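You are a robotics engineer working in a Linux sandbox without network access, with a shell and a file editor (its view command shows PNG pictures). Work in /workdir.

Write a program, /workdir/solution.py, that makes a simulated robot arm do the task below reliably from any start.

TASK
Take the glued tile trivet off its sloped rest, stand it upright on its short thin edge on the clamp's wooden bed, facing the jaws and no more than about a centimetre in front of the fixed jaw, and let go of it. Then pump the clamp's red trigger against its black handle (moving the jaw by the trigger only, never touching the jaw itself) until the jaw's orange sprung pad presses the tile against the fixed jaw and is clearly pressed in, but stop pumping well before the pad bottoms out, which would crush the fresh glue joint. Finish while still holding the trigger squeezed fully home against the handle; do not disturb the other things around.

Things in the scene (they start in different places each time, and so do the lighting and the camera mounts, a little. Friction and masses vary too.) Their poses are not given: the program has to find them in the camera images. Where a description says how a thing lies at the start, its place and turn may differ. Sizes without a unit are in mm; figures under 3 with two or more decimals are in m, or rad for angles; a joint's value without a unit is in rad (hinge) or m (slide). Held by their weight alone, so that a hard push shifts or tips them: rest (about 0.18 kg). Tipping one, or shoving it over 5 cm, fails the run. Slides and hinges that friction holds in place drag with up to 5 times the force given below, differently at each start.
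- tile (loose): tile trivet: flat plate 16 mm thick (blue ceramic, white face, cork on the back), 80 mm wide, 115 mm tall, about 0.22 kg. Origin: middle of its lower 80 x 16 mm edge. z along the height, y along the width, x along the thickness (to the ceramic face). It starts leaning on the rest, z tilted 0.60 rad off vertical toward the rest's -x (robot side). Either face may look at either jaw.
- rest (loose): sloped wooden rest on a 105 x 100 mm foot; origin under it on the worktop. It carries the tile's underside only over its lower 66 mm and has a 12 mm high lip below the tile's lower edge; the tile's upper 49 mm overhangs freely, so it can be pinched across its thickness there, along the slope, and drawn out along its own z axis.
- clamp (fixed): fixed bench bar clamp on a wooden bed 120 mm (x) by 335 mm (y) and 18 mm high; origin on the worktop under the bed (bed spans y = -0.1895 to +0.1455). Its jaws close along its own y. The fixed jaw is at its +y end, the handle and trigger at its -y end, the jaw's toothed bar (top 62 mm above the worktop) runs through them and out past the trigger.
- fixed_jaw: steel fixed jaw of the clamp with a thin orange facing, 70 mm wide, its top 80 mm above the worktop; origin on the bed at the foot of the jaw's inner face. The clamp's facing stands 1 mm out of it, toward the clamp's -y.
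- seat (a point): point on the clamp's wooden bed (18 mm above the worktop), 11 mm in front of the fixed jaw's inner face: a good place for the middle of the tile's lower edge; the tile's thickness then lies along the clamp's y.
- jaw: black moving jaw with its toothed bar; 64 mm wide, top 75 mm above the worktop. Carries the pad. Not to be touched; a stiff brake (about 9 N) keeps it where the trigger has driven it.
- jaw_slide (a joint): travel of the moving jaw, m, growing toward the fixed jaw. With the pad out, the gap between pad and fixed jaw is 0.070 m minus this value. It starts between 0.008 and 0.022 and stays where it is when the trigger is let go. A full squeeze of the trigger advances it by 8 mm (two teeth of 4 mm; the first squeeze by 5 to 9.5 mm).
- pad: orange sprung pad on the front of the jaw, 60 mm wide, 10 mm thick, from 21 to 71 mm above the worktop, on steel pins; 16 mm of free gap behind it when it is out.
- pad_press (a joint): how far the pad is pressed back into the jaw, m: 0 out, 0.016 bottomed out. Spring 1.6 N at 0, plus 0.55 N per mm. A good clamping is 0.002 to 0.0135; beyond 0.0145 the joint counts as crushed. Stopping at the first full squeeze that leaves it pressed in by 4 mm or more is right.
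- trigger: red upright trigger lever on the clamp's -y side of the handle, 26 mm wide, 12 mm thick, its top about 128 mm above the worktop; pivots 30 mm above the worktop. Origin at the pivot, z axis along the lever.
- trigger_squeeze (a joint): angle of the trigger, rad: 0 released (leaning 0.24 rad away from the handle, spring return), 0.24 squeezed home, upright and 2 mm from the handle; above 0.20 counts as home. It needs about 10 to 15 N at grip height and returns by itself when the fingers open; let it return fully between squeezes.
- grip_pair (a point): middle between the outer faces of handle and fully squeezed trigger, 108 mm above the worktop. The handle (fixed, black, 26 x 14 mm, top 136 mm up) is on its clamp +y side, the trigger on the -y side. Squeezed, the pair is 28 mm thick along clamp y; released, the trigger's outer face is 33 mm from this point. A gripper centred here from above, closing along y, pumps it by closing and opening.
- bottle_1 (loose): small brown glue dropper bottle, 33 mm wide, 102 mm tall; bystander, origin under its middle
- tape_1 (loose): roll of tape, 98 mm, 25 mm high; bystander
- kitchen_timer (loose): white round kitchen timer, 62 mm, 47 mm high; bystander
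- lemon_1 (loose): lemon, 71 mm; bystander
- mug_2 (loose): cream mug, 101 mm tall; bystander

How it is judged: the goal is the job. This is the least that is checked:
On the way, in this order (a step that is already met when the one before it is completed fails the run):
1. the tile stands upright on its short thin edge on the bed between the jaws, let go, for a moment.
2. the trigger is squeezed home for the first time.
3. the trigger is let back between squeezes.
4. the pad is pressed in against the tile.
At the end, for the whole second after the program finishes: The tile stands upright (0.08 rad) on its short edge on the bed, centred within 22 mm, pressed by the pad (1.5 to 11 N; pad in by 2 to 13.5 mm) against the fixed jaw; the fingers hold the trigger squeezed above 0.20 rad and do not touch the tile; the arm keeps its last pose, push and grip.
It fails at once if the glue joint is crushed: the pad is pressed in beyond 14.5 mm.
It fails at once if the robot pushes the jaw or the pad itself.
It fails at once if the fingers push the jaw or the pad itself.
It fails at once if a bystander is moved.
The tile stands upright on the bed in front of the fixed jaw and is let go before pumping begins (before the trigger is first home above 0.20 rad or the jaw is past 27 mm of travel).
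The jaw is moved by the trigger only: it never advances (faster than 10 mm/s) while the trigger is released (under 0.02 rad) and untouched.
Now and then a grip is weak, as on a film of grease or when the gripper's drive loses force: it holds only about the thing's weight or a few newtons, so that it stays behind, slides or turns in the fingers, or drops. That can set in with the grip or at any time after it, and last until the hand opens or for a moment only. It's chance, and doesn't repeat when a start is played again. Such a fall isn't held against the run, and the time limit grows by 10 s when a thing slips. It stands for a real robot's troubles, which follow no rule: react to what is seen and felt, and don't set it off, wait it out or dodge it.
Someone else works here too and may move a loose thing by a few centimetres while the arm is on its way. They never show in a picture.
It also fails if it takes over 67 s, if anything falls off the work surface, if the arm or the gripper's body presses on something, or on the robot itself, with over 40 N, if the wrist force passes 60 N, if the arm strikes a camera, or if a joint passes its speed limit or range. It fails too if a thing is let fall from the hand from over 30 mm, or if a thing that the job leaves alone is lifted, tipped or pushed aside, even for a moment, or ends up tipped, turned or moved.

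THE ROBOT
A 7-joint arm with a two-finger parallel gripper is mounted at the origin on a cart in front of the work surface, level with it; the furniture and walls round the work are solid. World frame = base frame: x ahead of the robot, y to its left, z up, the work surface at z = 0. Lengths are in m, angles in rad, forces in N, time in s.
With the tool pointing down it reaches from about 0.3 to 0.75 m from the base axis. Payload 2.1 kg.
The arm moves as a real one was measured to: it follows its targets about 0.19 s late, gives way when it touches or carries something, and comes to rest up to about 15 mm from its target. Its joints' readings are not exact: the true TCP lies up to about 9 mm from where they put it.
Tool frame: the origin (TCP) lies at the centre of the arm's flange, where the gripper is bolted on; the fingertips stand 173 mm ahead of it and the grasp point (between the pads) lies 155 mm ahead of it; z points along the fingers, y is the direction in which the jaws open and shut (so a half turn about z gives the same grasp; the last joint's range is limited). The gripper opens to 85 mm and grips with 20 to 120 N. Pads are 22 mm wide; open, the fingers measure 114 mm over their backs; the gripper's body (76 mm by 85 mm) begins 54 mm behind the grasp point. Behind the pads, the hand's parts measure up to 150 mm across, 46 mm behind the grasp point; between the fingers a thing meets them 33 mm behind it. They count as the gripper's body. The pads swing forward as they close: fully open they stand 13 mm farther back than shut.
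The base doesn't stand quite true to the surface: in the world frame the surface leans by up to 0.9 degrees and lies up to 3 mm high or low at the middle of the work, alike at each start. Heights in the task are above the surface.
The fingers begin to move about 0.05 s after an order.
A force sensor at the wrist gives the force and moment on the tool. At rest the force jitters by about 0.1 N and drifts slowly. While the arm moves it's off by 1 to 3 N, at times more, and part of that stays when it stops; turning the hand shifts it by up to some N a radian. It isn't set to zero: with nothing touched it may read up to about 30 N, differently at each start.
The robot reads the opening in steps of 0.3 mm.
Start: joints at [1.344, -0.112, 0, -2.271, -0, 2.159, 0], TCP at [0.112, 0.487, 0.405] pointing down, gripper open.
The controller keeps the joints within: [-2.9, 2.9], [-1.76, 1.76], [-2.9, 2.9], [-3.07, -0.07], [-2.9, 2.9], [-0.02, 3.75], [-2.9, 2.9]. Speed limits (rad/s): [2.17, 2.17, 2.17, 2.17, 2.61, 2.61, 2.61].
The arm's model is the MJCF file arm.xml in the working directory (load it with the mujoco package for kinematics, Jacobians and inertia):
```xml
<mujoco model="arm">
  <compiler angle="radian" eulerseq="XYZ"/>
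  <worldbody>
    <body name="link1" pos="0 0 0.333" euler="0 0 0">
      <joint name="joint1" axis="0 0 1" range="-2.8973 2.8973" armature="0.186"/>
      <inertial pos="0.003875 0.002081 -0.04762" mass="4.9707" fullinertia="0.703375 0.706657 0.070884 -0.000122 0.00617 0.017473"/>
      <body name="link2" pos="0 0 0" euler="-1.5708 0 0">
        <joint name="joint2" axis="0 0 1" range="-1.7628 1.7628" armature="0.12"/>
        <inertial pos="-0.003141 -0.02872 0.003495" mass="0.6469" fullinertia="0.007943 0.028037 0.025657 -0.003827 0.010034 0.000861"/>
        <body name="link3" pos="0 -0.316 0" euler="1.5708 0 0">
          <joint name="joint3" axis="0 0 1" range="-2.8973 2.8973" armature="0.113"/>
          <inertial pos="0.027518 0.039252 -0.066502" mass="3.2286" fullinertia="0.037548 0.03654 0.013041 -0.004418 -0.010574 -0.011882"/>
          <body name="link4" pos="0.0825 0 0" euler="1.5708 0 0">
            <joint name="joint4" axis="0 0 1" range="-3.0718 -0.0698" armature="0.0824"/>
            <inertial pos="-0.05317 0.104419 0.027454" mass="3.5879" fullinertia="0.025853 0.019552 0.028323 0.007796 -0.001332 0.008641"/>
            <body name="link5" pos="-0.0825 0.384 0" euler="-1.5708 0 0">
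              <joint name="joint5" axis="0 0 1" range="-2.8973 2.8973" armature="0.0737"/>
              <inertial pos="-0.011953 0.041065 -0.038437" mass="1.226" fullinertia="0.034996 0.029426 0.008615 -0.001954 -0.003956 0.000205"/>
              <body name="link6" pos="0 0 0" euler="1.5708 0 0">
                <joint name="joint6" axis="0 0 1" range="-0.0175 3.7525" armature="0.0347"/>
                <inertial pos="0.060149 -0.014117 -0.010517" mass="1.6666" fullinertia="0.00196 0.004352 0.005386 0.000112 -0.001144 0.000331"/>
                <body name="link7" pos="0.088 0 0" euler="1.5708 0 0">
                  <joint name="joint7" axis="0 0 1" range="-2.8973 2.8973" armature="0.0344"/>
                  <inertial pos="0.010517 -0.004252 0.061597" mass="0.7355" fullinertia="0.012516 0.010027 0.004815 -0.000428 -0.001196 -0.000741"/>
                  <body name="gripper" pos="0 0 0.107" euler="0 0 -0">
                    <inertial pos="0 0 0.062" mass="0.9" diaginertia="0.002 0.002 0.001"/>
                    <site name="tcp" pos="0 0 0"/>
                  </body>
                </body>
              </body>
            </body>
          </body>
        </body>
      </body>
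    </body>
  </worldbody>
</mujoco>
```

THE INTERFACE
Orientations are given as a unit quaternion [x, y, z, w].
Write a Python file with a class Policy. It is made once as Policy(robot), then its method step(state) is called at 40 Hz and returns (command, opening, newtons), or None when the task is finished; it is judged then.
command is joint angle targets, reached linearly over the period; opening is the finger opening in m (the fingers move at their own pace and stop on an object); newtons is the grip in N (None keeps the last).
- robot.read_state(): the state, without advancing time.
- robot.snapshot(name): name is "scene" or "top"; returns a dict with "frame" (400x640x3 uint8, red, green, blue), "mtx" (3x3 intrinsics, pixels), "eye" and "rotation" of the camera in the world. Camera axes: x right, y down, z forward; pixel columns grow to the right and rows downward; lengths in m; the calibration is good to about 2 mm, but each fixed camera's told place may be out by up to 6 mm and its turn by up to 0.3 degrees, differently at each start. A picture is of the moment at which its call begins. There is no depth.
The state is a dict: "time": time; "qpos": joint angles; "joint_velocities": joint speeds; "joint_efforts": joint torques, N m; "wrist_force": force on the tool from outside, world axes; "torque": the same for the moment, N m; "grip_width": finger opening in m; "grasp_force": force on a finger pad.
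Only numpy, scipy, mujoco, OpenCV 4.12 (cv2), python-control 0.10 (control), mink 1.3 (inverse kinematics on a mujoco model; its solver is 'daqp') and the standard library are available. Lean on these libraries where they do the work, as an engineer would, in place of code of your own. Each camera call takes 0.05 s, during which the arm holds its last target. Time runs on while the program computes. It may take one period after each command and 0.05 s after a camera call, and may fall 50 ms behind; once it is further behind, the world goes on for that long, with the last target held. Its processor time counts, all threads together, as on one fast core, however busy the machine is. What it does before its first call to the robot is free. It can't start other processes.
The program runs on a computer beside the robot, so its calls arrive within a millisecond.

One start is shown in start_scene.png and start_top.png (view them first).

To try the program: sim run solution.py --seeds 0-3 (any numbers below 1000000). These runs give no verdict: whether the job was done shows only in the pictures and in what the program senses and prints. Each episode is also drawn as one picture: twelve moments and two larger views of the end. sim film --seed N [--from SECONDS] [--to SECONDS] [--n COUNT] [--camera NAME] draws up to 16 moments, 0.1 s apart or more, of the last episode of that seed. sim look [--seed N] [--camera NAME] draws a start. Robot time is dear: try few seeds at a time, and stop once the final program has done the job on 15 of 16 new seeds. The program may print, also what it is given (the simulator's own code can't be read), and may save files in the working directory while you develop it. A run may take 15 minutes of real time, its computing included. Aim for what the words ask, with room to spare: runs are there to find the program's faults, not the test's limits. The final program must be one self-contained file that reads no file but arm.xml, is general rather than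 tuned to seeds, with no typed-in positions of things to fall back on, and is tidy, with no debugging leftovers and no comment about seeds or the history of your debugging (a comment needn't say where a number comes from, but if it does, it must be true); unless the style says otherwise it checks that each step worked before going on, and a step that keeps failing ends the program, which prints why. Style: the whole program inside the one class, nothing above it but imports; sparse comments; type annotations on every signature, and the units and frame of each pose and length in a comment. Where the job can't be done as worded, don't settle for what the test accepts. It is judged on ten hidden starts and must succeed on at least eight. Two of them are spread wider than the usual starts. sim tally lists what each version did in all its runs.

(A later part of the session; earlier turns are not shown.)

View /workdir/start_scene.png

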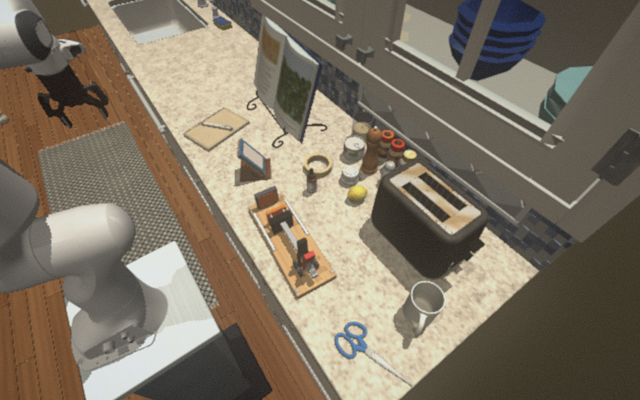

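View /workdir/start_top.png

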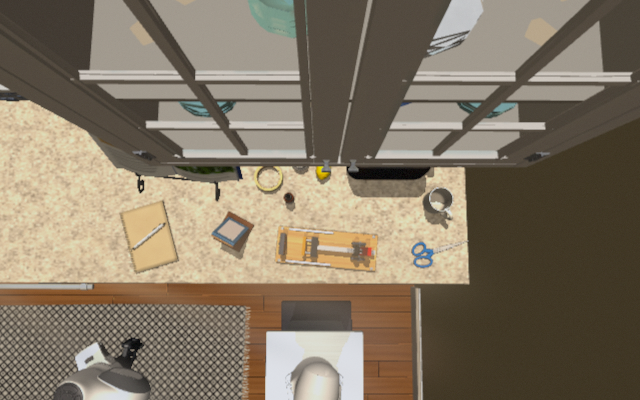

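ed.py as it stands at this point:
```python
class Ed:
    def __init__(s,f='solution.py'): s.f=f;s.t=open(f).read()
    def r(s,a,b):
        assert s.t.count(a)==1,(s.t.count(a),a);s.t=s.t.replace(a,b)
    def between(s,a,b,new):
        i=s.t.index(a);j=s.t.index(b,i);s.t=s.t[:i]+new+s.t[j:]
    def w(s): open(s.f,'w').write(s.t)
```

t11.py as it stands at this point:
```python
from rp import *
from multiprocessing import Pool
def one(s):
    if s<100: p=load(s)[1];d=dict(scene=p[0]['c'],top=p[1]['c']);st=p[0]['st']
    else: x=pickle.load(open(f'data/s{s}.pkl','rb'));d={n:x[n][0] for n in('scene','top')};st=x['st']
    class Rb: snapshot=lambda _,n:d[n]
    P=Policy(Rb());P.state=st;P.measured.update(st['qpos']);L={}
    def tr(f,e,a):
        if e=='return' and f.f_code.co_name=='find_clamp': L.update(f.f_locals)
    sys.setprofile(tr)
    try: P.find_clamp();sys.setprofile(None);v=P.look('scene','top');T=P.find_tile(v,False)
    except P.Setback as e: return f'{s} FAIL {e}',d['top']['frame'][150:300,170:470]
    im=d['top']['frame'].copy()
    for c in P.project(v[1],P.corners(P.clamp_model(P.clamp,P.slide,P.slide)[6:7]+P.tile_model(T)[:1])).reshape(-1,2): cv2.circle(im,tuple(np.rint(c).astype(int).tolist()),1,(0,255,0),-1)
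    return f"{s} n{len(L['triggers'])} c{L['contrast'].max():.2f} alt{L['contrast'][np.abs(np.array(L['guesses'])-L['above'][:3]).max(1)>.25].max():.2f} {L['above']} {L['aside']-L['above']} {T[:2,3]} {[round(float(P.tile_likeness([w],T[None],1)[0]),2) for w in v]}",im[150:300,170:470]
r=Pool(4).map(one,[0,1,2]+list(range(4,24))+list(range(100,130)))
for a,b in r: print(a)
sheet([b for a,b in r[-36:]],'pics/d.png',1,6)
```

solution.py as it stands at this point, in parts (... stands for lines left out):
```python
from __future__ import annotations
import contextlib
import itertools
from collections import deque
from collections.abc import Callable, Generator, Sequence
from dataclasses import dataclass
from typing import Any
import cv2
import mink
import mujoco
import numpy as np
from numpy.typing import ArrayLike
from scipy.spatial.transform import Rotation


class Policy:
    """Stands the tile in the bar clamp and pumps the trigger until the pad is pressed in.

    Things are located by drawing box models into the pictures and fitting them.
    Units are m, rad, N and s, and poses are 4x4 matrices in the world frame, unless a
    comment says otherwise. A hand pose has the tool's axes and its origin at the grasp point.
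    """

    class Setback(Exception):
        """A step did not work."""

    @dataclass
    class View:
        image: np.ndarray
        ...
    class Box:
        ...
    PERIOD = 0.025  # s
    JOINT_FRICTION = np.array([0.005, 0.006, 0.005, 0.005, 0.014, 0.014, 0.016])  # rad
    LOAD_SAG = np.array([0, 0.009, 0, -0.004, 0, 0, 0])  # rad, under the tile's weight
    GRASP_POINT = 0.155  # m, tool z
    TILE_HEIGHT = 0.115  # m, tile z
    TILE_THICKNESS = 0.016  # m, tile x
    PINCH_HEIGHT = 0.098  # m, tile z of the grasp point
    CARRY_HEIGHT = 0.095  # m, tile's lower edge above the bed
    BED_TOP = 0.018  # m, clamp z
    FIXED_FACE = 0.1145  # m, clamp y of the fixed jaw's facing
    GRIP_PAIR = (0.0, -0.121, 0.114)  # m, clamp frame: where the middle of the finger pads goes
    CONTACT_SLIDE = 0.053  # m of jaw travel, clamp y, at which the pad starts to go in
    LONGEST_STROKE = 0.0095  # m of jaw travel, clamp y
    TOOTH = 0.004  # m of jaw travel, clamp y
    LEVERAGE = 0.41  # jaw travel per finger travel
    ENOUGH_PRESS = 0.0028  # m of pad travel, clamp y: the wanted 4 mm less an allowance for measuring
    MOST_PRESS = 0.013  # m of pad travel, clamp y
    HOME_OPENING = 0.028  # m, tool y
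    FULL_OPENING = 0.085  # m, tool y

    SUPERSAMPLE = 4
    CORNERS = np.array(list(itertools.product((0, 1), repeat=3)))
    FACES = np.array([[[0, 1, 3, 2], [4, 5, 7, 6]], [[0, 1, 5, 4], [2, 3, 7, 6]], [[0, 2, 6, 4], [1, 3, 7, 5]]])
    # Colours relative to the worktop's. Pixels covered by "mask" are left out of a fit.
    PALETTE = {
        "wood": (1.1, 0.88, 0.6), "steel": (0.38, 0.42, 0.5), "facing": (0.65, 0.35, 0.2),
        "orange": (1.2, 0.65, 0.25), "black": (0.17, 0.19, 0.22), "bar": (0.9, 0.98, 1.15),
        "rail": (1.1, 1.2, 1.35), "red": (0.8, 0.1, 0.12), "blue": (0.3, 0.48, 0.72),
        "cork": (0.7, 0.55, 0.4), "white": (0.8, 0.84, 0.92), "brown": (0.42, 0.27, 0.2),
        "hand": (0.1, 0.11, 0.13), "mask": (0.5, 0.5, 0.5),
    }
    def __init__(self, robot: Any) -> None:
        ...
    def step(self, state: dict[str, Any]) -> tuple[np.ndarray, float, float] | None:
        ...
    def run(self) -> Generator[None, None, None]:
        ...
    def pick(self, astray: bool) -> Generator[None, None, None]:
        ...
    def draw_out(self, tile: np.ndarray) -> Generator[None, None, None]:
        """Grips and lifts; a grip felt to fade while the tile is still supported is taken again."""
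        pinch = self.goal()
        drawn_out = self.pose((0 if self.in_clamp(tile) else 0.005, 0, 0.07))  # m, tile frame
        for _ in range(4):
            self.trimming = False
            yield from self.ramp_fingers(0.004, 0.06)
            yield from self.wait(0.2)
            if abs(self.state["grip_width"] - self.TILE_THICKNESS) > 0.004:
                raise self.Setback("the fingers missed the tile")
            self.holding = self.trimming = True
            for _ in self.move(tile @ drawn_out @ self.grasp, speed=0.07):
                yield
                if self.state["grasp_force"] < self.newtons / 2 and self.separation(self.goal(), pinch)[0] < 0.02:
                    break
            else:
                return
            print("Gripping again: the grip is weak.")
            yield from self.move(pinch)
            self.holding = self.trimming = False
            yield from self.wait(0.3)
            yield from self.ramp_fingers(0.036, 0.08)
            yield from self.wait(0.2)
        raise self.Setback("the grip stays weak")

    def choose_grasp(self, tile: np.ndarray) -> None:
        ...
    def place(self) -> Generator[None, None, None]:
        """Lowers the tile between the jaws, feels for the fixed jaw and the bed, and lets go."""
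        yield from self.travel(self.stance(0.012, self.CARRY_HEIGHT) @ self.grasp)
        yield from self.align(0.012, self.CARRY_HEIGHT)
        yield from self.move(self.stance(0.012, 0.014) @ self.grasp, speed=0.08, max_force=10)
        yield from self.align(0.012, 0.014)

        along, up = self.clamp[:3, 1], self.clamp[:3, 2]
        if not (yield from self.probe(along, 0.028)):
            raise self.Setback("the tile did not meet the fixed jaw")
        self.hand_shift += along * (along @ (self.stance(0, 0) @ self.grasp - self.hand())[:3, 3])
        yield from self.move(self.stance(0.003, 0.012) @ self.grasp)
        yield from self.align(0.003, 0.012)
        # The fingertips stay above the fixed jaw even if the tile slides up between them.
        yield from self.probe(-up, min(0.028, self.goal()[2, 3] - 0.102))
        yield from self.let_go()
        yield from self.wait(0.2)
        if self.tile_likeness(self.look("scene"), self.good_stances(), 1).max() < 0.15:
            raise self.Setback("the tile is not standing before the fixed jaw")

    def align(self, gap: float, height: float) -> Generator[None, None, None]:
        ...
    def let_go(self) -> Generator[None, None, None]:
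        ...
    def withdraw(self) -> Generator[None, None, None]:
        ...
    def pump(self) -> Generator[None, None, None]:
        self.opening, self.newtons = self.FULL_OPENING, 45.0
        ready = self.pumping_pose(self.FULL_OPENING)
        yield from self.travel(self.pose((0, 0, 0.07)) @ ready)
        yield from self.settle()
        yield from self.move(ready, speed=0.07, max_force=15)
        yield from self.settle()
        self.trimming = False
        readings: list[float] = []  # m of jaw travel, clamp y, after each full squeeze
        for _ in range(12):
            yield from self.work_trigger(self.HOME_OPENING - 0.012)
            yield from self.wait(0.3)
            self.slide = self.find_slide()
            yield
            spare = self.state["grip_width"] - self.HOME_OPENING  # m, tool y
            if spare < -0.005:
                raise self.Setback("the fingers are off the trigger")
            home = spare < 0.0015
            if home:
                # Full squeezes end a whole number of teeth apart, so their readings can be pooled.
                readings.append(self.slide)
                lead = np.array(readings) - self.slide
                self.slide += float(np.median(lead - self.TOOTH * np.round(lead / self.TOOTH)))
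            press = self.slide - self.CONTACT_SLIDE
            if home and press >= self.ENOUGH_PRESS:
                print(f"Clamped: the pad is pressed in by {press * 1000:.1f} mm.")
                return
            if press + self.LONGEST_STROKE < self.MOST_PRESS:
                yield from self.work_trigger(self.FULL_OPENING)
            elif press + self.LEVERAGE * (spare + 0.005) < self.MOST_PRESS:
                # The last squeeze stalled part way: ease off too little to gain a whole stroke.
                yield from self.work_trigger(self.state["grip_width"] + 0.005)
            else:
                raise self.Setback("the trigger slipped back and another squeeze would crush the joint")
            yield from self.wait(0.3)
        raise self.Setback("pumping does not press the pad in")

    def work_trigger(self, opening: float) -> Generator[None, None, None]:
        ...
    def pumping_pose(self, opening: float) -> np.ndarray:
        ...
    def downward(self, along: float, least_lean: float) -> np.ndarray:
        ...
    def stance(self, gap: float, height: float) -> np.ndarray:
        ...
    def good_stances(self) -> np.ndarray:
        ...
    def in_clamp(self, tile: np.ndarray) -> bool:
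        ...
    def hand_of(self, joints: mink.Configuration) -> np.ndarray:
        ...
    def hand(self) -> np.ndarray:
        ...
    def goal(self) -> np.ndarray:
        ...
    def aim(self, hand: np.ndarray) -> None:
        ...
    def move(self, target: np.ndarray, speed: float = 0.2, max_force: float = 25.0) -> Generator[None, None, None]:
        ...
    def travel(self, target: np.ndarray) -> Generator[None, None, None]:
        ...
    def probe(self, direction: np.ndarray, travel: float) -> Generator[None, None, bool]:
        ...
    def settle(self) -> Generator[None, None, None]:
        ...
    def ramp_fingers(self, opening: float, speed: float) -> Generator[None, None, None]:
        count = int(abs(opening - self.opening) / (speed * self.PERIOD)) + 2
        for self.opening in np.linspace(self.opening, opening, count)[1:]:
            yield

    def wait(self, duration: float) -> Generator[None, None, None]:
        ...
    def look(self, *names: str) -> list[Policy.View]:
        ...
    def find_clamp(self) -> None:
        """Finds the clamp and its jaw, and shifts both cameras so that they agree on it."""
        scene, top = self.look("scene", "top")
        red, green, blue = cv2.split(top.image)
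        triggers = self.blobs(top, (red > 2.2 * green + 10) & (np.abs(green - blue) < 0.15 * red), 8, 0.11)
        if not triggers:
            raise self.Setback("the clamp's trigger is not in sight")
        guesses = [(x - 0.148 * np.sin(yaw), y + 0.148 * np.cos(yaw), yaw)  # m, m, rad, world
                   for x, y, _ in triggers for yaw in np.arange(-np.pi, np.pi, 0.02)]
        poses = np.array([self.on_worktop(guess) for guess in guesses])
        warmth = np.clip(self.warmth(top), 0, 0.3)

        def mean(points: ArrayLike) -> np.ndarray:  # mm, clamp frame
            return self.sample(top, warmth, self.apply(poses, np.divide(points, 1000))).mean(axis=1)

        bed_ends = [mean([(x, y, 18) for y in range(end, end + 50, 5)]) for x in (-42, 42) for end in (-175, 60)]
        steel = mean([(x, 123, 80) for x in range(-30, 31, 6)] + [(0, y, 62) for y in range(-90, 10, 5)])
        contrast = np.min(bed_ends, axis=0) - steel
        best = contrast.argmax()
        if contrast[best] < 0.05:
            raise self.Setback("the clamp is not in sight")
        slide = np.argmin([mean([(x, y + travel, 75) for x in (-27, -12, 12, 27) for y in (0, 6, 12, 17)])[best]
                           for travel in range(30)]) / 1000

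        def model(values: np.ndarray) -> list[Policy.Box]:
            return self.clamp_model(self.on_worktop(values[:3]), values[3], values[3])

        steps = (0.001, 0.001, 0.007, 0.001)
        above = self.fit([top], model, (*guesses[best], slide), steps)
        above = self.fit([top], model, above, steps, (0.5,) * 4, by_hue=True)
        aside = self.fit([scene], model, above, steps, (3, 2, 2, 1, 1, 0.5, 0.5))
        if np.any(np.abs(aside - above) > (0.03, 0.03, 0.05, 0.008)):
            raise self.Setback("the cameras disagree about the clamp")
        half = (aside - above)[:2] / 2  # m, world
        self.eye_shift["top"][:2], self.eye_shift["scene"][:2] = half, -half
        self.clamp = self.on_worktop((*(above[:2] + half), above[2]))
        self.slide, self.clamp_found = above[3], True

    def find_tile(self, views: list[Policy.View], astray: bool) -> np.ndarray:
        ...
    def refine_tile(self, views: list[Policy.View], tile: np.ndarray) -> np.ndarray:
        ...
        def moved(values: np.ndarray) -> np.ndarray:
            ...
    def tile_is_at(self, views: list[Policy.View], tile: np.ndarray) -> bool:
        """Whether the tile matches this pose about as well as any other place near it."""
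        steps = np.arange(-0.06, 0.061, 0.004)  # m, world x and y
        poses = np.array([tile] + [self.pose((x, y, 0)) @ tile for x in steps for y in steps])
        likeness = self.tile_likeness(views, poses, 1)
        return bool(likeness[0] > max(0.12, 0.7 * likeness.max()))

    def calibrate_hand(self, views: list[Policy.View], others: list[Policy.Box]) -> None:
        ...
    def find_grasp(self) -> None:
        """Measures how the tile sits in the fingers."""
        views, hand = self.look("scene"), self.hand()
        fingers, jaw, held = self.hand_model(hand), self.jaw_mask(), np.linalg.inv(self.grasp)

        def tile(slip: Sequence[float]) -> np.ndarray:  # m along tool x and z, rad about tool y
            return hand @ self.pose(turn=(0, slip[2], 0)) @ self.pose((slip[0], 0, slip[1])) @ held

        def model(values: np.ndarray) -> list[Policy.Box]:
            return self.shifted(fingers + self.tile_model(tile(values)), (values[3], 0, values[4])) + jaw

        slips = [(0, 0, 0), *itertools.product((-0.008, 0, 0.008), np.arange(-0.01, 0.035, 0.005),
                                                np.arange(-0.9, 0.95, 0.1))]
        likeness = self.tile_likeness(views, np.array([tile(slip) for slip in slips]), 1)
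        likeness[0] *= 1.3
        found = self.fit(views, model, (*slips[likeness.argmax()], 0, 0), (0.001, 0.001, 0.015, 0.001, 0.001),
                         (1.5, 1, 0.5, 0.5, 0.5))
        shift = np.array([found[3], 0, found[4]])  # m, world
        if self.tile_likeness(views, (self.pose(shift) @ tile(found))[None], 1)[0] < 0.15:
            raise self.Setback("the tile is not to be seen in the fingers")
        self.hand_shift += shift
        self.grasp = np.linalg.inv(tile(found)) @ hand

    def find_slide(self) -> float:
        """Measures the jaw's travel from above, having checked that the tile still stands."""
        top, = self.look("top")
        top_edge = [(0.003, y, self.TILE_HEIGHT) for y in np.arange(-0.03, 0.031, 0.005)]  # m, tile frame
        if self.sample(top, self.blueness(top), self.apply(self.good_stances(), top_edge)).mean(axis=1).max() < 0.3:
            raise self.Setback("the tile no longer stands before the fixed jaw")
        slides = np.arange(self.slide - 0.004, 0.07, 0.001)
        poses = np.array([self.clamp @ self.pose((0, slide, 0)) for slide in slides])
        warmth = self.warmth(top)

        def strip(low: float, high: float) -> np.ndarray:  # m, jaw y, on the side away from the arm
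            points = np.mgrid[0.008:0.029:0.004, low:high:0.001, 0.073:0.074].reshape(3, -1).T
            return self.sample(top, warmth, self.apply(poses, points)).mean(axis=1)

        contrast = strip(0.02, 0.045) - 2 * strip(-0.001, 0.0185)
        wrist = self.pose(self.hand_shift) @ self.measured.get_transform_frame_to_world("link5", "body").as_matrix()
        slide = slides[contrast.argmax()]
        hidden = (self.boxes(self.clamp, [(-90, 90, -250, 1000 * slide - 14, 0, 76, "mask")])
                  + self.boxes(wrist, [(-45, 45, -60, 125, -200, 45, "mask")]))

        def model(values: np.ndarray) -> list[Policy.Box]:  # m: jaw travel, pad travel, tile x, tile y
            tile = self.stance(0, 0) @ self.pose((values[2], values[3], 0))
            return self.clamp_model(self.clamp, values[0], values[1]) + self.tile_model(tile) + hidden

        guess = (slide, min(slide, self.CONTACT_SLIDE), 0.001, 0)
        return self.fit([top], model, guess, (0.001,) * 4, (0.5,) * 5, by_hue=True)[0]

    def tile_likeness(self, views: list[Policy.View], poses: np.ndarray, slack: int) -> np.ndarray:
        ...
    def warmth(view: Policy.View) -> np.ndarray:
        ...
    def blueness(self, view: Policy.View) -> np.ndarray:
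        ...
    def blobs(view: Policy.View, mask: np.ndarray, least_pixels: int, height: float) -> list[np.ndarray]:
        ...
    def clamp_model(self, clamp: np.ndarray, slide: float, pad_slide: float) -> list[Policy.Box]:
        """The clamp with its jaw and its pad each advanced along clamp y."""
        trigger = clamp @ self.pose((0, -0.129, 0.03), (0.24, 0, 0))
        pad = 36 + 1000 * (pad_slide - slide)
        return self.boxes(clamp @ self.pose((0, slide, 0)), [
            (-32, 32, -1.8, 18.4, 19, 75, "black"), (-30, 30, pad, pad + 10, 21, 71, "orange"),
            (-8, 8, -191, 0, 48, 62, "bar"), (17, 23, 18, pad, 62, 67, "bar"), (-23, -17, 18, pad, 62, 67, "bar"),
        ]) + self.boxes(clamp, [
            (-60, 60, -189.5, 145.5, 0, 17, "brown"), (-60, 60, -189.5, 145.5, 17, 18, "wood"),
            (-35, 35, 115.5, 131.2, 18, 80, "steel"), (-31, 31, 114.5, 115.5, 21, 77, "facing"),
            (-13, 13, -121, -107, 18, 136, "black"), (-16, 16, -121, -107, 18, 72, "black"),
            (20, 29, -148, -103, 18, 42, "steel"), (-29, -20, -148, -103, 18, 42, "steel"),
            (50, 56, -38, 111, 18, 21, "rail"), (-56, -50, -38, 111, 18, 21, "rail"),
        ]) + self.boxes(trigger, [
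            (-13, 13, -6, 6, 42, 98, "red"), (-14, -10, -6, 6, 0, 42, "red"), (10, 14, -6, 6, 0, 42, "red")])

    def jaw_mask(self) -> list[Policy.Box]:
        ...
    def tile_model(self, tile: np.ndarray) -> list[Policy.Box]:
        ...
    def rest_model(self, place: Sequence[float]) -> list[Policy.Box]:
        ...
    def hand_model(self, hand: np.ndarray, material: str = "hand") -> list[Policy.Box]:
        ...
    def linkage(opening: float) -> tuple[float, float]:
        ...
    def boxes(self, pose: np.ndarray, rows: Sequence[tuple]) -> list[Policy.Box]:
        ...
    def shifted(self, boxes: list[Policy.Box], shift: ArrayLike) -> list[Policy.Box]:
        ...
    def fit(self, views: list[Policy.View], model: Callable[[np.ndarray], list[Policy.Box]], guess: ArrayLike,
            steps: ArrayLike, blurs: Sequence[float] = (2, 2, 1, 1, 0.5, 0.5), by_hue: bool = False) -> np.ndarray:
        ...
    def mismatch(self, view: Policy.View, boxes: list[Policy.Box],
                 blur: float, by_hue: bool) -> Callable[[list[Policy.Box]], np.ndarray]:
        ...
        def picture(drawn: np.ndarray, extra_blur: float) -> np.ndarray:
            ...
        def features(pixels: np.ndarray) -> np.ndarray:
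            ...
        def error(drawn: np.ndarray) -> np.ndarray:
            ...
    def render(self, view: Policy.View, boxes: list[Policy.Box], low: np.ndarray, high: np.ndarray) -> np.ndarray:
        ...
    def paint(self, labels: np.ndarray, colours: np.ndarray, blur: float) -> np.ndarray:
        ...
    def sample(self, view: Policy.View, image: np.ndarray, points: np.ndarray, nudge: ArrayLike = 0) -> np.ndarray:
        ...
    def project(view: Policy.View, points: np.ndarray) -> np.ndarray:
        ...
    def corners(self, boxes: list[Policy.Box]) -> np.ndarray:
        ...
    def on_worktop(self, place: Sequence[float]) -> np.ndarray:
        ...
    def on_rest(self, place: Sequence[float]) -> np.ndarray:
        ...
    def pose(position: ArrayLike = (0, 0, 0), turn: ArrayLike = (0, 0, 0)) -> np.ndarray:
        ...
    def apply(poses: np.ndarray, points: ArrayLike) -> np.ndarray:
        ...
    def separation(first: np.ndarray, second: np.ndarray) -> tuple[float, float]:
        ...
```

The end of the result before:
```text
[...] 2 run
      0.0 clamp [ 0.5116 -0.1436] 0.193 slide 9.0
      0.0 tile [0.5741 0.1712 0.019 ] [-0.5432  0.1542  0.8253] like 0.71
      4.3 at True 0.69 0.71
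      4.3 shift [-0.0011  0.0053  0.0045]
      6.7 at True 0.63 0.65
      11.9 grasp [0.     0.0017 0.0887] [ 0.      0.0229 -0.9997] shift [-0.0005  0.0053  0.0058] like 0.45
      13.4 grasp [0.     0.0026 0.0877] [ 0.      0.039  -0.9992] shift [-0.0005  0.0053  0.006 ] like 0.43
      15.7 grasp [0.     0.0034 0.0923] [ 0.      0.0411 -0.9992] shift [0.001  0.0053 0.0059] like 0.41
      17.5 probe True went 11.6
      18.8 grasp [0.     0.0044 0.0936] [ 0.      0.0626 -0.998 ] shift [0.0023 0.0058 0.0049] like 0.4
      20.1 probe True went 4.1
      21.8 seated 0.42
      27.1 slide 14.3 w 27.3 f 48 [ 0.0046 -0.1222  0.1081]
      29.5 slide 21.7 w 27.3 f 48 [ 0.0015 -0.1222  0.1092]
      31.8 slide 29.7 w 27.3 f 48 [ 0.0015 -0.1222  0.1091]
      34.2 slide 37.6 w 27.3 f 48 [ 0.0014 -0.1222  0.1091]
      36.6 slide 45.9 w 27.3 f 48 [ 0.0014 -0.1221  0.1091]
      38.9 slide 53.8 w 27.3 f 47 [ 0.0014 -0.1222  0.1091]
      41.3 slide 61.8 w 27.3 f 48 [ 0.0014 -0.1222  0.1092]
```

```bash
cd /workdir; python - <<'E'
from ed import Ed
e=Ed()
e.r("        steel = mean([(x, 123, 80) for x in range(-30, 31, 6)] + [(0, y, 62) for y in range(-90, 10, 5)])\n        contrast = np.min(bed_ends, axis=0) - steel",
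"""        fixed_jaw = np.min([mean([(x, y, 80) for x in range(-30, 31, 6)]) for y in (115, 123, 131)], axis=0)
        bar = mean([(0, y, 62) for y in range(-90, 10, 5)])
        contrast = np.min(bed_ends, axis=0) - np.maximum(fixed_jaw, bar)""")
e.r("ENOUGH_PRESS = 0.0028","ENOUGH_PRESS = 0.0025")
e.r(".max() < 0.15:",".max() < self.LEAST_LIKENESS:");e.r("[0] < 0.15:","[0] < self.LEAST_LIKENESS:");e.r("max(0.12, 0.7","max(self.LEAST_LIKENESS, 0.7")
e.r("    SUPERSAMPLE = 4\n","    LEAST_LIKENESS = 0.1\n    SUPERSAMPLE = 4\n")
e.r("    comment says otherwise. A hand pose has the tool's axes and its origin at the grasp point.\n","""    comment says otherwise. A hand pose has the tool's axes and its origin at the grasp point.
    Openings are along tool y; gaps and slides along clamp y; a stance's height along clamp z.
""")
e.r("        for self.opening in np.linspace(self.opening, opening, count)[1:]:\n","        for width in np.linspace(self.opening, opening, count)[1:]:\n            self.opening = float(width)\n")
e.r("(0.24, 0, 0))\n        pad = 36 + 1000 * (pad_slide - slide)","(0.24, 0, 0))  # m, world\n        pad = 36 + 1000 * (pad_slide - slide)  # mm, jaw y")
e.r("        pinch = self.goal()\n","        pinch = self.goal()  # m, world\n")
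e.r("        ready = self.pumping_pose(self.FULL_OPENING)\n","        ready = self.pumping_pose(self.FULL_OPENING)  # m, world\n")
e.r("press = self.slide - self.CONTACT_SLIDE\n","press = self.slide - self.CONTACT_SLIDE  # m, clamp y\n")
e.r("0.07, 0.001)\n","0.07, 0.001)  # m, clamp y\n")
e.w()
e=Ed('t11.py');e.r("{L['above']} {L","no{P.tile_likeness(v[:1],P.good_stances(),1).max():.2f} {L['above']} {L");e.w()
E
OMP_NUM_THREADS=1 python t11.py | cut -c1-61 | paste - - -; python -m pyflakes solution.py; awk 'length>120' solution.py; wc -l solution.py; sed -n 1,345p solution.py
```

```text
0 n1 c0.23 alt0.05 no0.00 [ 0.4825 -0.1437 -0.0904  0.0096] [	1 n1 c0.25 alt0.12 no0.05 [ 0.4586 -0.06    0.18    0.012 ] [	2 n1 c0.24 alt0.06 no0.03 [ 0.4665 -0.0309 -0.163   0.0137] [
4 n1 c0.14 alt0.08 no0.01 [ 0.4197 -0.0937 -0.0026  0.0199] [	5 n1 c0.15 alt-0.00 no0.02 [ 0.4927 -0.1423  0.1757  0.0101] 	6 n1 c0.12 alt0.01 no0.01 [ 0.4187 -0.0498 -0.1541  0.0153] [
7 n1 c0.19 alt0.08 no0.01 [ 0.4699 -0.0107 -0.1073  0.0109] [	8 n1 c0.13 alt0.08 no0.01 [ 0.4447 -0.0236  0.1151  0.0101] [	9 n1 c0.17 alt0.08 no0.02 [0.446  0.0071 0.0446 0.0166] [-0.0
10 n1 c0.22 alt0.04 no0.01 [ 0.4696 -0.0945 -0.1401  0.0158] 	11 n1 c0.24 alt0.02 no0.02 [ 0.4327 -0.0698 -0.1853  0.0164] 	12 n1 c0.21 alt0.03 no0.01 [ 0.4108 -0.0994 -0.1314  0.0093] 
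13 n1 c0.24 alt0.03 no0.02 [ 0.5104 -0.0364 -0.0968  0.0089] 	14 n1 c0.23 alt0.11 no0.01 [ 0.4528 -0.0468  0.1488  0.0168] 	15 n1 c0.15 alt0.01 no0.01 [ 0.4228 -0.0854 -0.1791  0.0157] 
16 n1 c0.21 alt0.04 no0.10 [ 0.4245 -0.0142 -0.0597  0.01  ] 	17 n1 c0.20 alt0.02 no0.01 [ 0.4316  0.0436 -0.0399  0.017 ] 	18 n1 c0.23 alt0.11 no0.01 [ 0.4518 -0.1016 -0.0486  0.0156] 
19 n1 c0.22 alt0.07 no0.03 [ 0.5097 -0.0228 -0.1722  0.0136] 	20 n1 c0.22 alt0.05 no0.03 [ 0.4209 -0.09    0.0124  0.0122] 	21 n1 c0.21 alt0.03 no0.01 [ 0.4575 -0.0528 -0.1649  0.0219] 
22 n1 c0.12 alt0.02 no0.01 [ 0.4672 -0.1367  0.0607  0.0143] 	23 n1 c0.25 alt0.10 no0.03 [ 0.4855 -0.0217 -0.1569  0.0086] 	100 n1 c0.15 alt-0.00 no0.03 [ 0.4669 -0.1476 -0.1197  0.0146
101 n1 c0.18 alt0.07 no0.03 [ 0.5027 -0.0184  0.0376  0.0144]	102 n1 c0.20 alt0.08 no0.01 [ 0.4748 -0.0523 -0.0795  0.0185]	103 n1 c0.14 alt0.03 no0.04 [ 0.463  -0.1015  0.1446  0.0132]
104 n1 c0.23 alt0.03 no0.02 [ 0.4362 -0.0226 -0.1465  0.0178]	105 n1 c0.13 alt0.07 no0.00 [ 0.4891  0.011  -0.0008  0.0105]	106 n1 c0.25 alt0.05 no0.04 [ 0.4963 -0.1585 -0.0147  0.021 ]
107 n1 c0.15 alt0.07 no0.02 [ 0.4664 -0.0443  0.0945  0.0076]	108 n1 c0.23 alt0.11 no0.02 [ 0.4589  0.0198 -0.0584  0.0128]	109 n1 c0.18 alt0.09 no0.02 [ 0.4744 -0.0854 -0.0635  0.0164]
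110 n1 c0.23 alt0.02 no0.02 [ 0.487  -0.0841  0.0052  0.0083]	111 n1 c0.23 alt0.05 no0.06 [ 0.4574 -0.1438  0.0589  0.0086]	112 n1 c0.25 alt0.13 no0.01 [ 0.4656 -0.1109 -0.0054  0.0115]
113 n1 c0.14 alt0.07 no0.03 [0.4699 0.0137 0.0876 0.0123] [-0	114 n1 c0.13 alt0.09 no0.01 [ 0.4739 -0.0683  0.0821  0.0151]	115 n1 c0.14 alt0.09 no0.01 [ 0.4577 -0.0397  0.1247  0.014 ]
116 n1 c0.15 alt0.04 no0.02 [0.4407 0.0077 0.1788 0.0212] [-0	117 n1 c0.23 alt0.06 no0.01 [ 0.4304 -0.0855 -0.0958  0.01  ]	118 n1 c0.25 alt0.01 no0.01 [ 0.42   -0.0878 -0.1137  0.0168]
119 n1 c0.19 alt0.02 no0.01 [ 0.435  -0.0412 -0.1432  0.01  ]	120 n1 c0.18 alt0.10 no0.01 [ 0.4572 -0.0455  0.0633  0.0124]	121 n1 c0.19 alt0.09 no0.04 [ 0.4313 -0.1072  0.0328  0.0209]
122 n1 c0.19 alt0.00 no0.02 [ 0.4082 -0.1181 -0.1168  0.0165]	123 n1 c0.24 alt0.05 no0.08 [ 0.4885 -0.1476 -0.1207  0.0188]	124 n1 c0.20 alt0.11 no0.02 [ 0.4804 -0.0402 -0.0491  0.0101]
125 n1 c0.15 alt0.00 no0.01 [ 0.5215 -0.0268 -0.1249  0.0111]	126 n1 c0.23 alt-0.00 no0.01 [ 0.5107 -0.1469  0.1941  0.009 	127 n1 c0.23 alt0.01 no0.02 [ 0.4555 -0.1301  0.1625  0.021 ]
128 n1 c0.25 alt0.10 no0.02 [ 0.4465 -0.068  -0.0325  0.0192]	129 n1 c0.22 alt0.09 no0.04 [0.4285 0.007  0.202  0.0163] [-0	
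788 solution.py
from __future__ import annotations

import contextlib
import itertools
from collections import deque
from collections.abc import Callable, Generator, Sequence
from dataclasses import dataclass
from typing import Any

import cv2
import mink
import mujoco
import numpy as np
from numpy.typing import ArrayLike
from scipy.spatial.transform import Rotation


class Policy:
    """Stands the tile in the bar clamp and pumps the trigger until the pad is pressed in.

    Things are located by drawing box models into the pictures and fitting them.
    Units are m, rad, N and s, and poses are 4x4 matrices in the world frame, unless a
    comment says otherwise. A hand pose has the tool's axes and its origin at the grasp point.
    Openings are along tool y; gaps and slides along clamp y; a stance's height along clamp z.
    """

    class Setback(Exception):
        """A step did not work."""

    @dataclass
    class View:
        image: np.ndarray
        eye: np.ndarray  # m, world
        matrix: np.ndarray  # world direction to homogeneous pixel
        light: np.ndarray  # the worktop's colour

    @dataclass
    class Box:
        pose: np.ndarray  # m, world
        span: np.ndarray  # m, low and high bound along each axis of pose
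        material: str

    PERIOD = 0.025  # s
    JOINT_FRICTION = np.array([0.005, 0.006, 0.005, 0.005, 0.014, 0.014, 0.016])  # rad
    LOAD_SAG = np.array([0, 0.009, 0, -0.004, 0, 0, 0])  # rad, under the tile's weight
    GRASP_POINT = 0.155  # m, tool z

    TILE_HEIGHT = 0.115  # m, tile z
    TILE_THICKNESS = 0.016  # m, tile x
    PINCH_HEIGHT = 0.098  # m, tile z of the grasp point
    CARRY_HEIGHT = 0.095  # m, tile's lower edge above the bed

    BED_TOP = 0.018  # m, clamp z
    FIXED_FACE = 0.1145  # m, clamp y of the fixed jaw's facing
    GRIP_PAIR = (0.0, -0.121, 0.114)  # m, clamp frame: where the middle of the finger pads goes
    CONTACT_SLIDE = 0.053  # m of jaw travel, clamp y, at which the pad starts to go in
    LONGEST_STROKE = 0.0095  # m of jaw travel, clamp y
    TOOTH = 0.004  # m of jaw travel, clamp y
    LEVERAGE = 0.41  # jaw travel per finger travel
    ENOUGH_PRESS = 0.0025  # m of pad travel, clamp y: the wanted 4 mm less an allowance for measuring
    MOST_PRESS = 0.013  # m of pad travel, clamp y
    HOME_OPENING = 0.028  # m, tool y
    FULL_OPENING = 0.085  # m, tool y

    LEAST_LIKENESS = 0.1
    SUPERSAMPLE = 4
    CORNERS = np.array(list(itertools.product((0, 1), repeat=3)))
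    FACES = np.array([[[0, 1, 3, 2], [4, 5, 7, 6]], [[0, 1, 5, 4], [2, 3, 7, 6]], [[0, 2, 6, 4], [1, 3, 7, 5]]])
    # Colours relative to the worktop's. Pixels covered by "mask" are left out of a fit.
    PALETTE = {
        "wood": (1.1, 0.88, 0.6), "steel": (0.38, 0.42, 0.5), "facing": (0.65, 0.35, 0.2),
        "orange": (1.2, 0.65, 0.25), "black": (0.17, 0.19, 0.22), "bar": (0.9, 0.98, 1.15),
        "rail": (1.1, 1.2, 1.35), "red": (0.8, 0.1, 0.12), "blue": (0.3, 0.48, 0.72),
        "cork": (0.7, 0.55, 0.4), "white": (0.8, 0.84, 0.92), "brown": (0.42, 0.27, 0.2),
        "hand": (0.1, 0.11, 0.13), "mask": (0.5, 0.5, 0.5),
    }

    def __init__(self, robot: Any) -> None:
        cv2.setNumThreads(1)
        self.robot = robot
        model = mujoco.MjModel.from_xml_path("arm.xml")
        self.planned = mink.Configuration(model)
        self.measured = mink.Configuration(model)
        self.reach = mink.FrameTask("tcp", "site", position_cost=1.0, orientation_cost=0.5)
        self.elbow = mink.PostureTask(model, cost=np.array([0, 0, 0.01, 0, 0, 0, 0]))
        self.elbow.set_target(np.zeros(7))
        self.limits = [mink.ConfigurationLimit(model, min_distance_from_limits=0.06),
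                       mink.VelocityLimit(model, {f"joint{i}": 1.5 for i in range(1, 8)})]
        self.recent: deque[np.ndarray] = deque(maxlen=15)  # rad, planned joints of the last periods
        self.trim = np.zeros(7)  # rad
        self.heading = np.zeros(7)  # each joint's latest direction of travel, -1 to 1
        self.trimming = True
        self.holding = False
        self.clamp_found = False
        self.opening = self.FULL_OPENING  # m, tool y
        self.newtons = 70.0
        self.hand_shift = np.zeros(3)  # m, world: the hand as seen minus as read from the joints
        self.eye_shift = {"scene": np.zeros(3), "top": np.zeros(3)}  # m, world
        self.light: dict[str, np.ndarray] = {}
        self.clamp = np.eye(4)  # m, world
        self.grasp = np.eye(4)  # m, the hand in the tile's frame
        self.lookout = np.eye(4)  # m, world: a hand pose that leaves the work in view
        self.slide = 0.0  # m of jaw travel, clamp y
        self.state: dict[str, Any] = {}
        self.script = self.run()

    def step(self, state: dict[str, Any]) -> tuple[np.ndarray, float, float] | None:
        if not self.state:
            self.planned.update(state["qpos"])
        self.state = state
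        self.measured.update(state["qpos"])
        before = self.planned.q
        self.recent.append(before)
        # The arm lags by about half the window; its resting error is learnt only while it is slow.
        if self.trimming and np.ptp(self.recent, axis=0).max() < 0.025:
            self.trim = np.clip(self.trim + 0.06 * (np.mean(self.recent, axis=0) - state["qpos"]), -0.05, 0.05)
        try:
            next(self.script)
        except StopIteration:
            return None
        except self.Setback as reason:
            print(f"Giving up: {reason}.")
            return None
        self.heading = np.clip(self.heading + (self.planned.q - before) / 0.015, -1, 1)
        command = self.planned.q + self.trim + self.JOINT_FRICTION * self.heading - self.LOAD_SAG * self.holding
        return command, self.opening, self.newtons

    # The job

    def run(self) -> Generator[None, None, None]:
        self.lookout = self.hand()
        for attempt in range(4):
            try:
                if not self.clamp_found:
                    self.find_clamp()
                if not self.holding:
                    yield from self.pick(astray=attempt > 0)
                yield from self.place()
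                break
            except self.Setback as reason:
                if attempt == 3:
                    raise
                print(f"Trying again: {reason}.")
            yield from self.withdraw()
        yield from self.pump()

    def pick(self, astray: bool) -> Generator[None, None, None]:
        """Pinches the tile's top and draws it out along its length; if astray it may be off its rest."""
        tile = self.find_tile(self.look("scene", "top"), astray)
        standoff = self.pose((0, 0, 0.055))  # m, tile frame
        for _ in range(4):
            self.choose_grasp(tile)
            yield from self.travel(tile @ standoff @ self.grasp)
            yield from self.settle()
            views = self.look("scene", "top")[:1 if self.in_clamp(tile) else 2]
            if not self.tile_is_at(views, tile):
                yield from self.travel(self.lookout if self.in_clamp(tile) else self.goal())
                tile = self.find_tile(self.look("scene", "top"), astray)
                continue
            if not self.in_clamp(tile):
                self.calibrate_hand(views, self.tile_model(tile))
                self.lookout = self.pose((0, 0.03, 0.04)) @ self.goal()
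            yield from self.move(tile @ standoff @ self.grasp)
            yield from self.move(tile @ self.pose((0.001, 0, 0)) @ self.grasp, speed=0.07, max_force=8)
            yield from self.settle()
            if self.tile_is_at(self.look("scene", "top")[:len(views)], tile):
                break
            yield from self.move(tile @ standoff @ self.grasp, speed=0.09)
        else:
            raise self.Setback("the tile does not stay put")
        yield from self.draw_out(tile)

    def draw_out(self, tile: np.ndarray) -> Generator[None, None, None]:
        """Grips and lifts; a grip felt to fade while the tile is still supported is taken again."""
        pinch = self.goal()  # m, world
        drawn_out = self.pose((0 if self.in_clamp(tile) else 0.005, 0, 0.07))  # m, tile frame
        for _ in range(4):
            self.trimming = False
            yield from self.ramp_fingers(0.004, 0.06)
            yield from self.wait(0.2)
            if abs(self.state["grip_width"] - self.TILE_THICKNESS) > 0.004:
                raise self.Setback("the fingers missed the tile")
            self.holding = self.trimming = True
            for _ in self.move(tile @ drawn_out @ self.grasp, speed=0.07):
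                yield
                if self.state["grasp_force"] < self.newtons / 2 and self.separation(self.goal(), pinch)[0] < 0.02:
                    break
            else:
                return
            print("Gripping again: the grip is weak.")
            yield from self.move(pinch)
            self.holding = self.trimming = False
            yield from self.wait(0.3)
            yield from self.ramp_fingers(0.036, 0.08)
            yield from self.wait(0.2)
        raise self.Setback("the grip stays weak")

    def choose_grasp(self, tile: np.ndarray) -> None:
        """Sets grasp and opening; between the jaws both are kept small so that no finger meets them."""
        if tile[2, 2] < (0.72 if self.in_clamp(tile) else 0.55):
            raise self.Setback("the tile lies too flat to be pinched")
        height, self.opening = (self.PINCH_HEIGHT + 0.01, 0.036) if self.in_clamp(tile) else (self.PINCH_HEIGHT, 0.056)
        self.grasp = self.pose((0, 0, height), (0, 0, np.pi / 2)) @ self.downward(self.FIXED_FACE, 0.0)

    def place(self) -> Generator[None, None, None]:
        """Lowers the tile between the jaws, feels for the fixed jaw and the bed, and lets go."""
        yield from self.travel(self.stance(0.012, self.CARRY_HEIGHT) @ self.grasp)
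        yield from self.align(0.012, self.CARRY_HEIGHT)
        yield from self.move(self.stance(0.012, 0.014) @ self.grasp, speed=0.08, max_force=10)
        yield from self.align(0.012, 0.014)

        along, up = self.clamp[:3, 1], self.clamp[:3, 2]
        if not (yield from self.probe(along, 0.028)):
            raise self.Setback("the tile did not meet the fixed jaw")
        self.hand_shift += along * (along @ (self.stance(0, 0) @ self.grasp - self.hand())[:3, 3])
        yield from self.move(self.stance(0.003, 0.012) @ self.grasp)
        yield from self.align(0.003, 0.012)
        # The fingertips stay above the fixed jaw even if the tile slides up between them.
        yield from self.probe(-up, min(0.028, self.goal()[2, 3] - 0.102))
        yield from self.let_go()
        yield from self.wait(0.2)
        if self.tile_likeness(self.look("scene"), self.good_stances(), 1).max() < self.LEAST_LIKENESS:
            raise self.Setback("the tile is not standing before the fixed jaw")

    def align(self, gap: float, height: float) -> Generator[None, None, None]:
        """Brings the tile to a stance however it has shifted in the fingers."""
        for _ in range(3):
            yield from self.settle()
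            self.find_grasp()
            target = self.stance(gap, height) @ self.grasp
            distance, angle = self.separation(self.goal(), target)
            yield from self.move(target, speed=0.08)
            if distance < 0.008 and angle < 0.07:
                return

    def let_go(self) -> Generator[None, None, None]:
        self.holding = self.trimming = False
        self.opening = max(self.state["grip_width"], self.TILE_THICKNESS - 0.002)
        yield from self.ramp_fingers(max(self.opening, 0.026), 0.02)
        yield from self.ramp_fingers(max(self.opening, 0.046), 0.08)
        self.trimming = True
        yield from self.move(self.goal() @ self.pose((0, 0, -0.06)), speed=0.09)

    def withdraw(self) -> Generator[None, None, None]:
        """Gets clear after a setback, keeping hold of the tile if it is still in the fingers."""
        if self.holding and self.state["grip_width"] > self.TILE_THICKNESS / 2:
            rise = self.BED_TOP + self.CARRY_HEIGHT + self.grasp[2, 3] - self.hand()[2, 3]  # m, world z
            with contextlib.suppress(self.Setback):
                yield from self.move(self.pose((0, 0, max(rise, 0.0))) @ self.hand(), speed=0.09)
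        else:
            yield from self.let_go()
            yield from self.travel(self.lookout)
            yield from self.wait(0.3)

    def pump(self) -> Generator[None, None, None]:
        self.opening, self.newtons = self.FULL_OPENING, 45.0
        ready = self.pumping_pose(self.FULL_OPENING)  # m, world
        yield from self.travel(self.pose((0, 0, 0.07)) @ ready)
        yield from self.settle()
        yield from self.move(ready, speed=0.07, max_force=15)
        yield from self.settle()
        self.trimming = False
        readings: list[float] = []  # m of jaw travel, clamp y, after each full squeeze
        for _ in range(12):
            yield from self.work_trigger(self.HOME_OPENING - 0.012)
            yield from self.wait(0.3)
            self.slide = self.find_slide()
            yield
            spare = self.state["grip_width"] - self.HOME_OPENING  # m, tool y
            if spare < -0.005:
                raise self.Setback("the fingers are off the trigger")
            home = spare < 0.0015
            if home:
                # Full squeezes end a whole number of teeth apart, so their readings can be pooled.
                readings.append(self.slide)
                lead = np.array(readings) - self.slide
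                self.slide += float(np.median(lead - self.TOOTH * np.round(lead / self.TOOTH)))
            press = self.slide - self.CONTACT_SLIDE  # m, clamp y
            if home and press >= self.ENOUGH_PRESS:
                print(f"Clamped: the pad is pressed in by {press * 1000:.1f} mm.")
                return
            if press + self.LONGEST_STROKE < self.MOST_PRESS:
                yield from self.work_trigger(self.FULL_OPENING)
            elif press + self.LEVERAGE * (spare + 0.005) < self.MOST_PRESS:
                # The last squeeze stalled part way: ease off too little to gain a whole stroke.
                yield from self.work_trigger(self.state["grip_width"] + 0.005)
            else:
                raise self.Setback("the trigger slipped back and another squeeze would crush the joint")
            yield from self.wait(0.3)
        raise self.Setback("pumping does not press the pad in")

    def work_trigger(self, opening: float) -> Generator[None, None, None]:
        self.opening = self.state["grip_width"]
        for _ in self.ramp_fingers(opening, 0.085):
            self.aim(self.pumping_pose(max(self.opening, self.HOME_OPENING)))
            yield

    def pumping_pose(self, opening: float) -> np.ndarray:
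        """Hand pose that keeps the pads at grip height and centred on trigger and handle."""
        back = min(0.008, (opening - self.HOME_OPENING) / 2)  # m, clamp -y
        swing = self.linkage(0.0)[1] - self.linkage(opening)[1]  # m, tool z
        centre = self.clamp @ self.pose(self.GRIP_PAIR) @ self.pose((0, -back, 0))
        # Leaning the wrist toward the robot, as far as the elbow allows, leaves the jaw in view from above.
        lean = min(np.clip(0.22 + 0.7 * self.clamp[1, 0], 0.15, 0.36), (np.hypot(*centre[:2, 3]) - 0.36) / 0.26)
        return centre @ self.downward(self.GRIP_PAIR[1], lean) @ self.pose((0, 0, swing))

    def downward(self, along: float, least_lean: float) -> np.ndarray:
        """Hand's turn in the clamp frame for work at clamp y = along.

        Far out, the wrist leans toward the robot to stay clear of the wall cupboards.
        """
        ahead = self.apply(self.clamp, (0, along, 0))[0]  # m, world x
        lean = max(np.clip((ahead - 0.49) / 0.33, 0, 0.3), least_lean)
        return self.pose(turn=(0, -lean, 0)) @ self.pose(turn=(np.pi, 0, 0))

    def stance(self, gap: float, height: float) -> np.ndarray:
        """Pose of the upright tile, gap before the fixed jaw and height above the bed."""
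        along = self.FIXED_FACE - self.TILE_THICKNESS / 2 - gap  # m, clamp y
        return self.clamp @ self.pose((0, along, self.BED_TOP + height), (0, 0, -np.pi / 2))

    def good_stances(self) -> np.ndarray:
        return np.array([self.stance(gap, 0) @ self.pose((0, side, 0))  # m, clamp y and tile y
                         for gap in (-0.002, 0.001, 0.004, 0.007) for side in np.arange(-0.012, 0.013, 0.003)])

    def in_clamp(self, tile: np.ndarray) -> bool:
        x, y, _ = self.apply(np.linalg.inv(self.clamp), tile[:3, 3])  # m, clamp frame
        return bool(abs(x) < 0.06 and 0 < y < self.FIXED_FACE + 0.005)

    # Motion

    def hand_of(self, joints: mink.Configuration) -> np.ndarray:
        flange = joints.get_transform_frame_to_world("tcp", "site").as_matrix()
        return self.pose(self.hand_shift) @ flange @ self.pose((0, 0, self.GRASP_POINT))

    def hand(self) -> np.ndarray:
        return self.hand_of(self.measured)

    def goal(self) -> np.ndarray:
        return self.hand_of(self.planned)

    def aim(self, hand: np.ndarray) -> None:
        if self.holding and self.state["grip_width"] < self.TILE_THICKNESS / 2:
            raise self.Setback("the tile slipped out of the fingers")
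        flange = self.pose(-self.hand_shift) @ hand @ self.pose((0, 0, -self.GRASP_POINT))
        self.reach.set_target(mink.SE3.from_matrix(flange))
```

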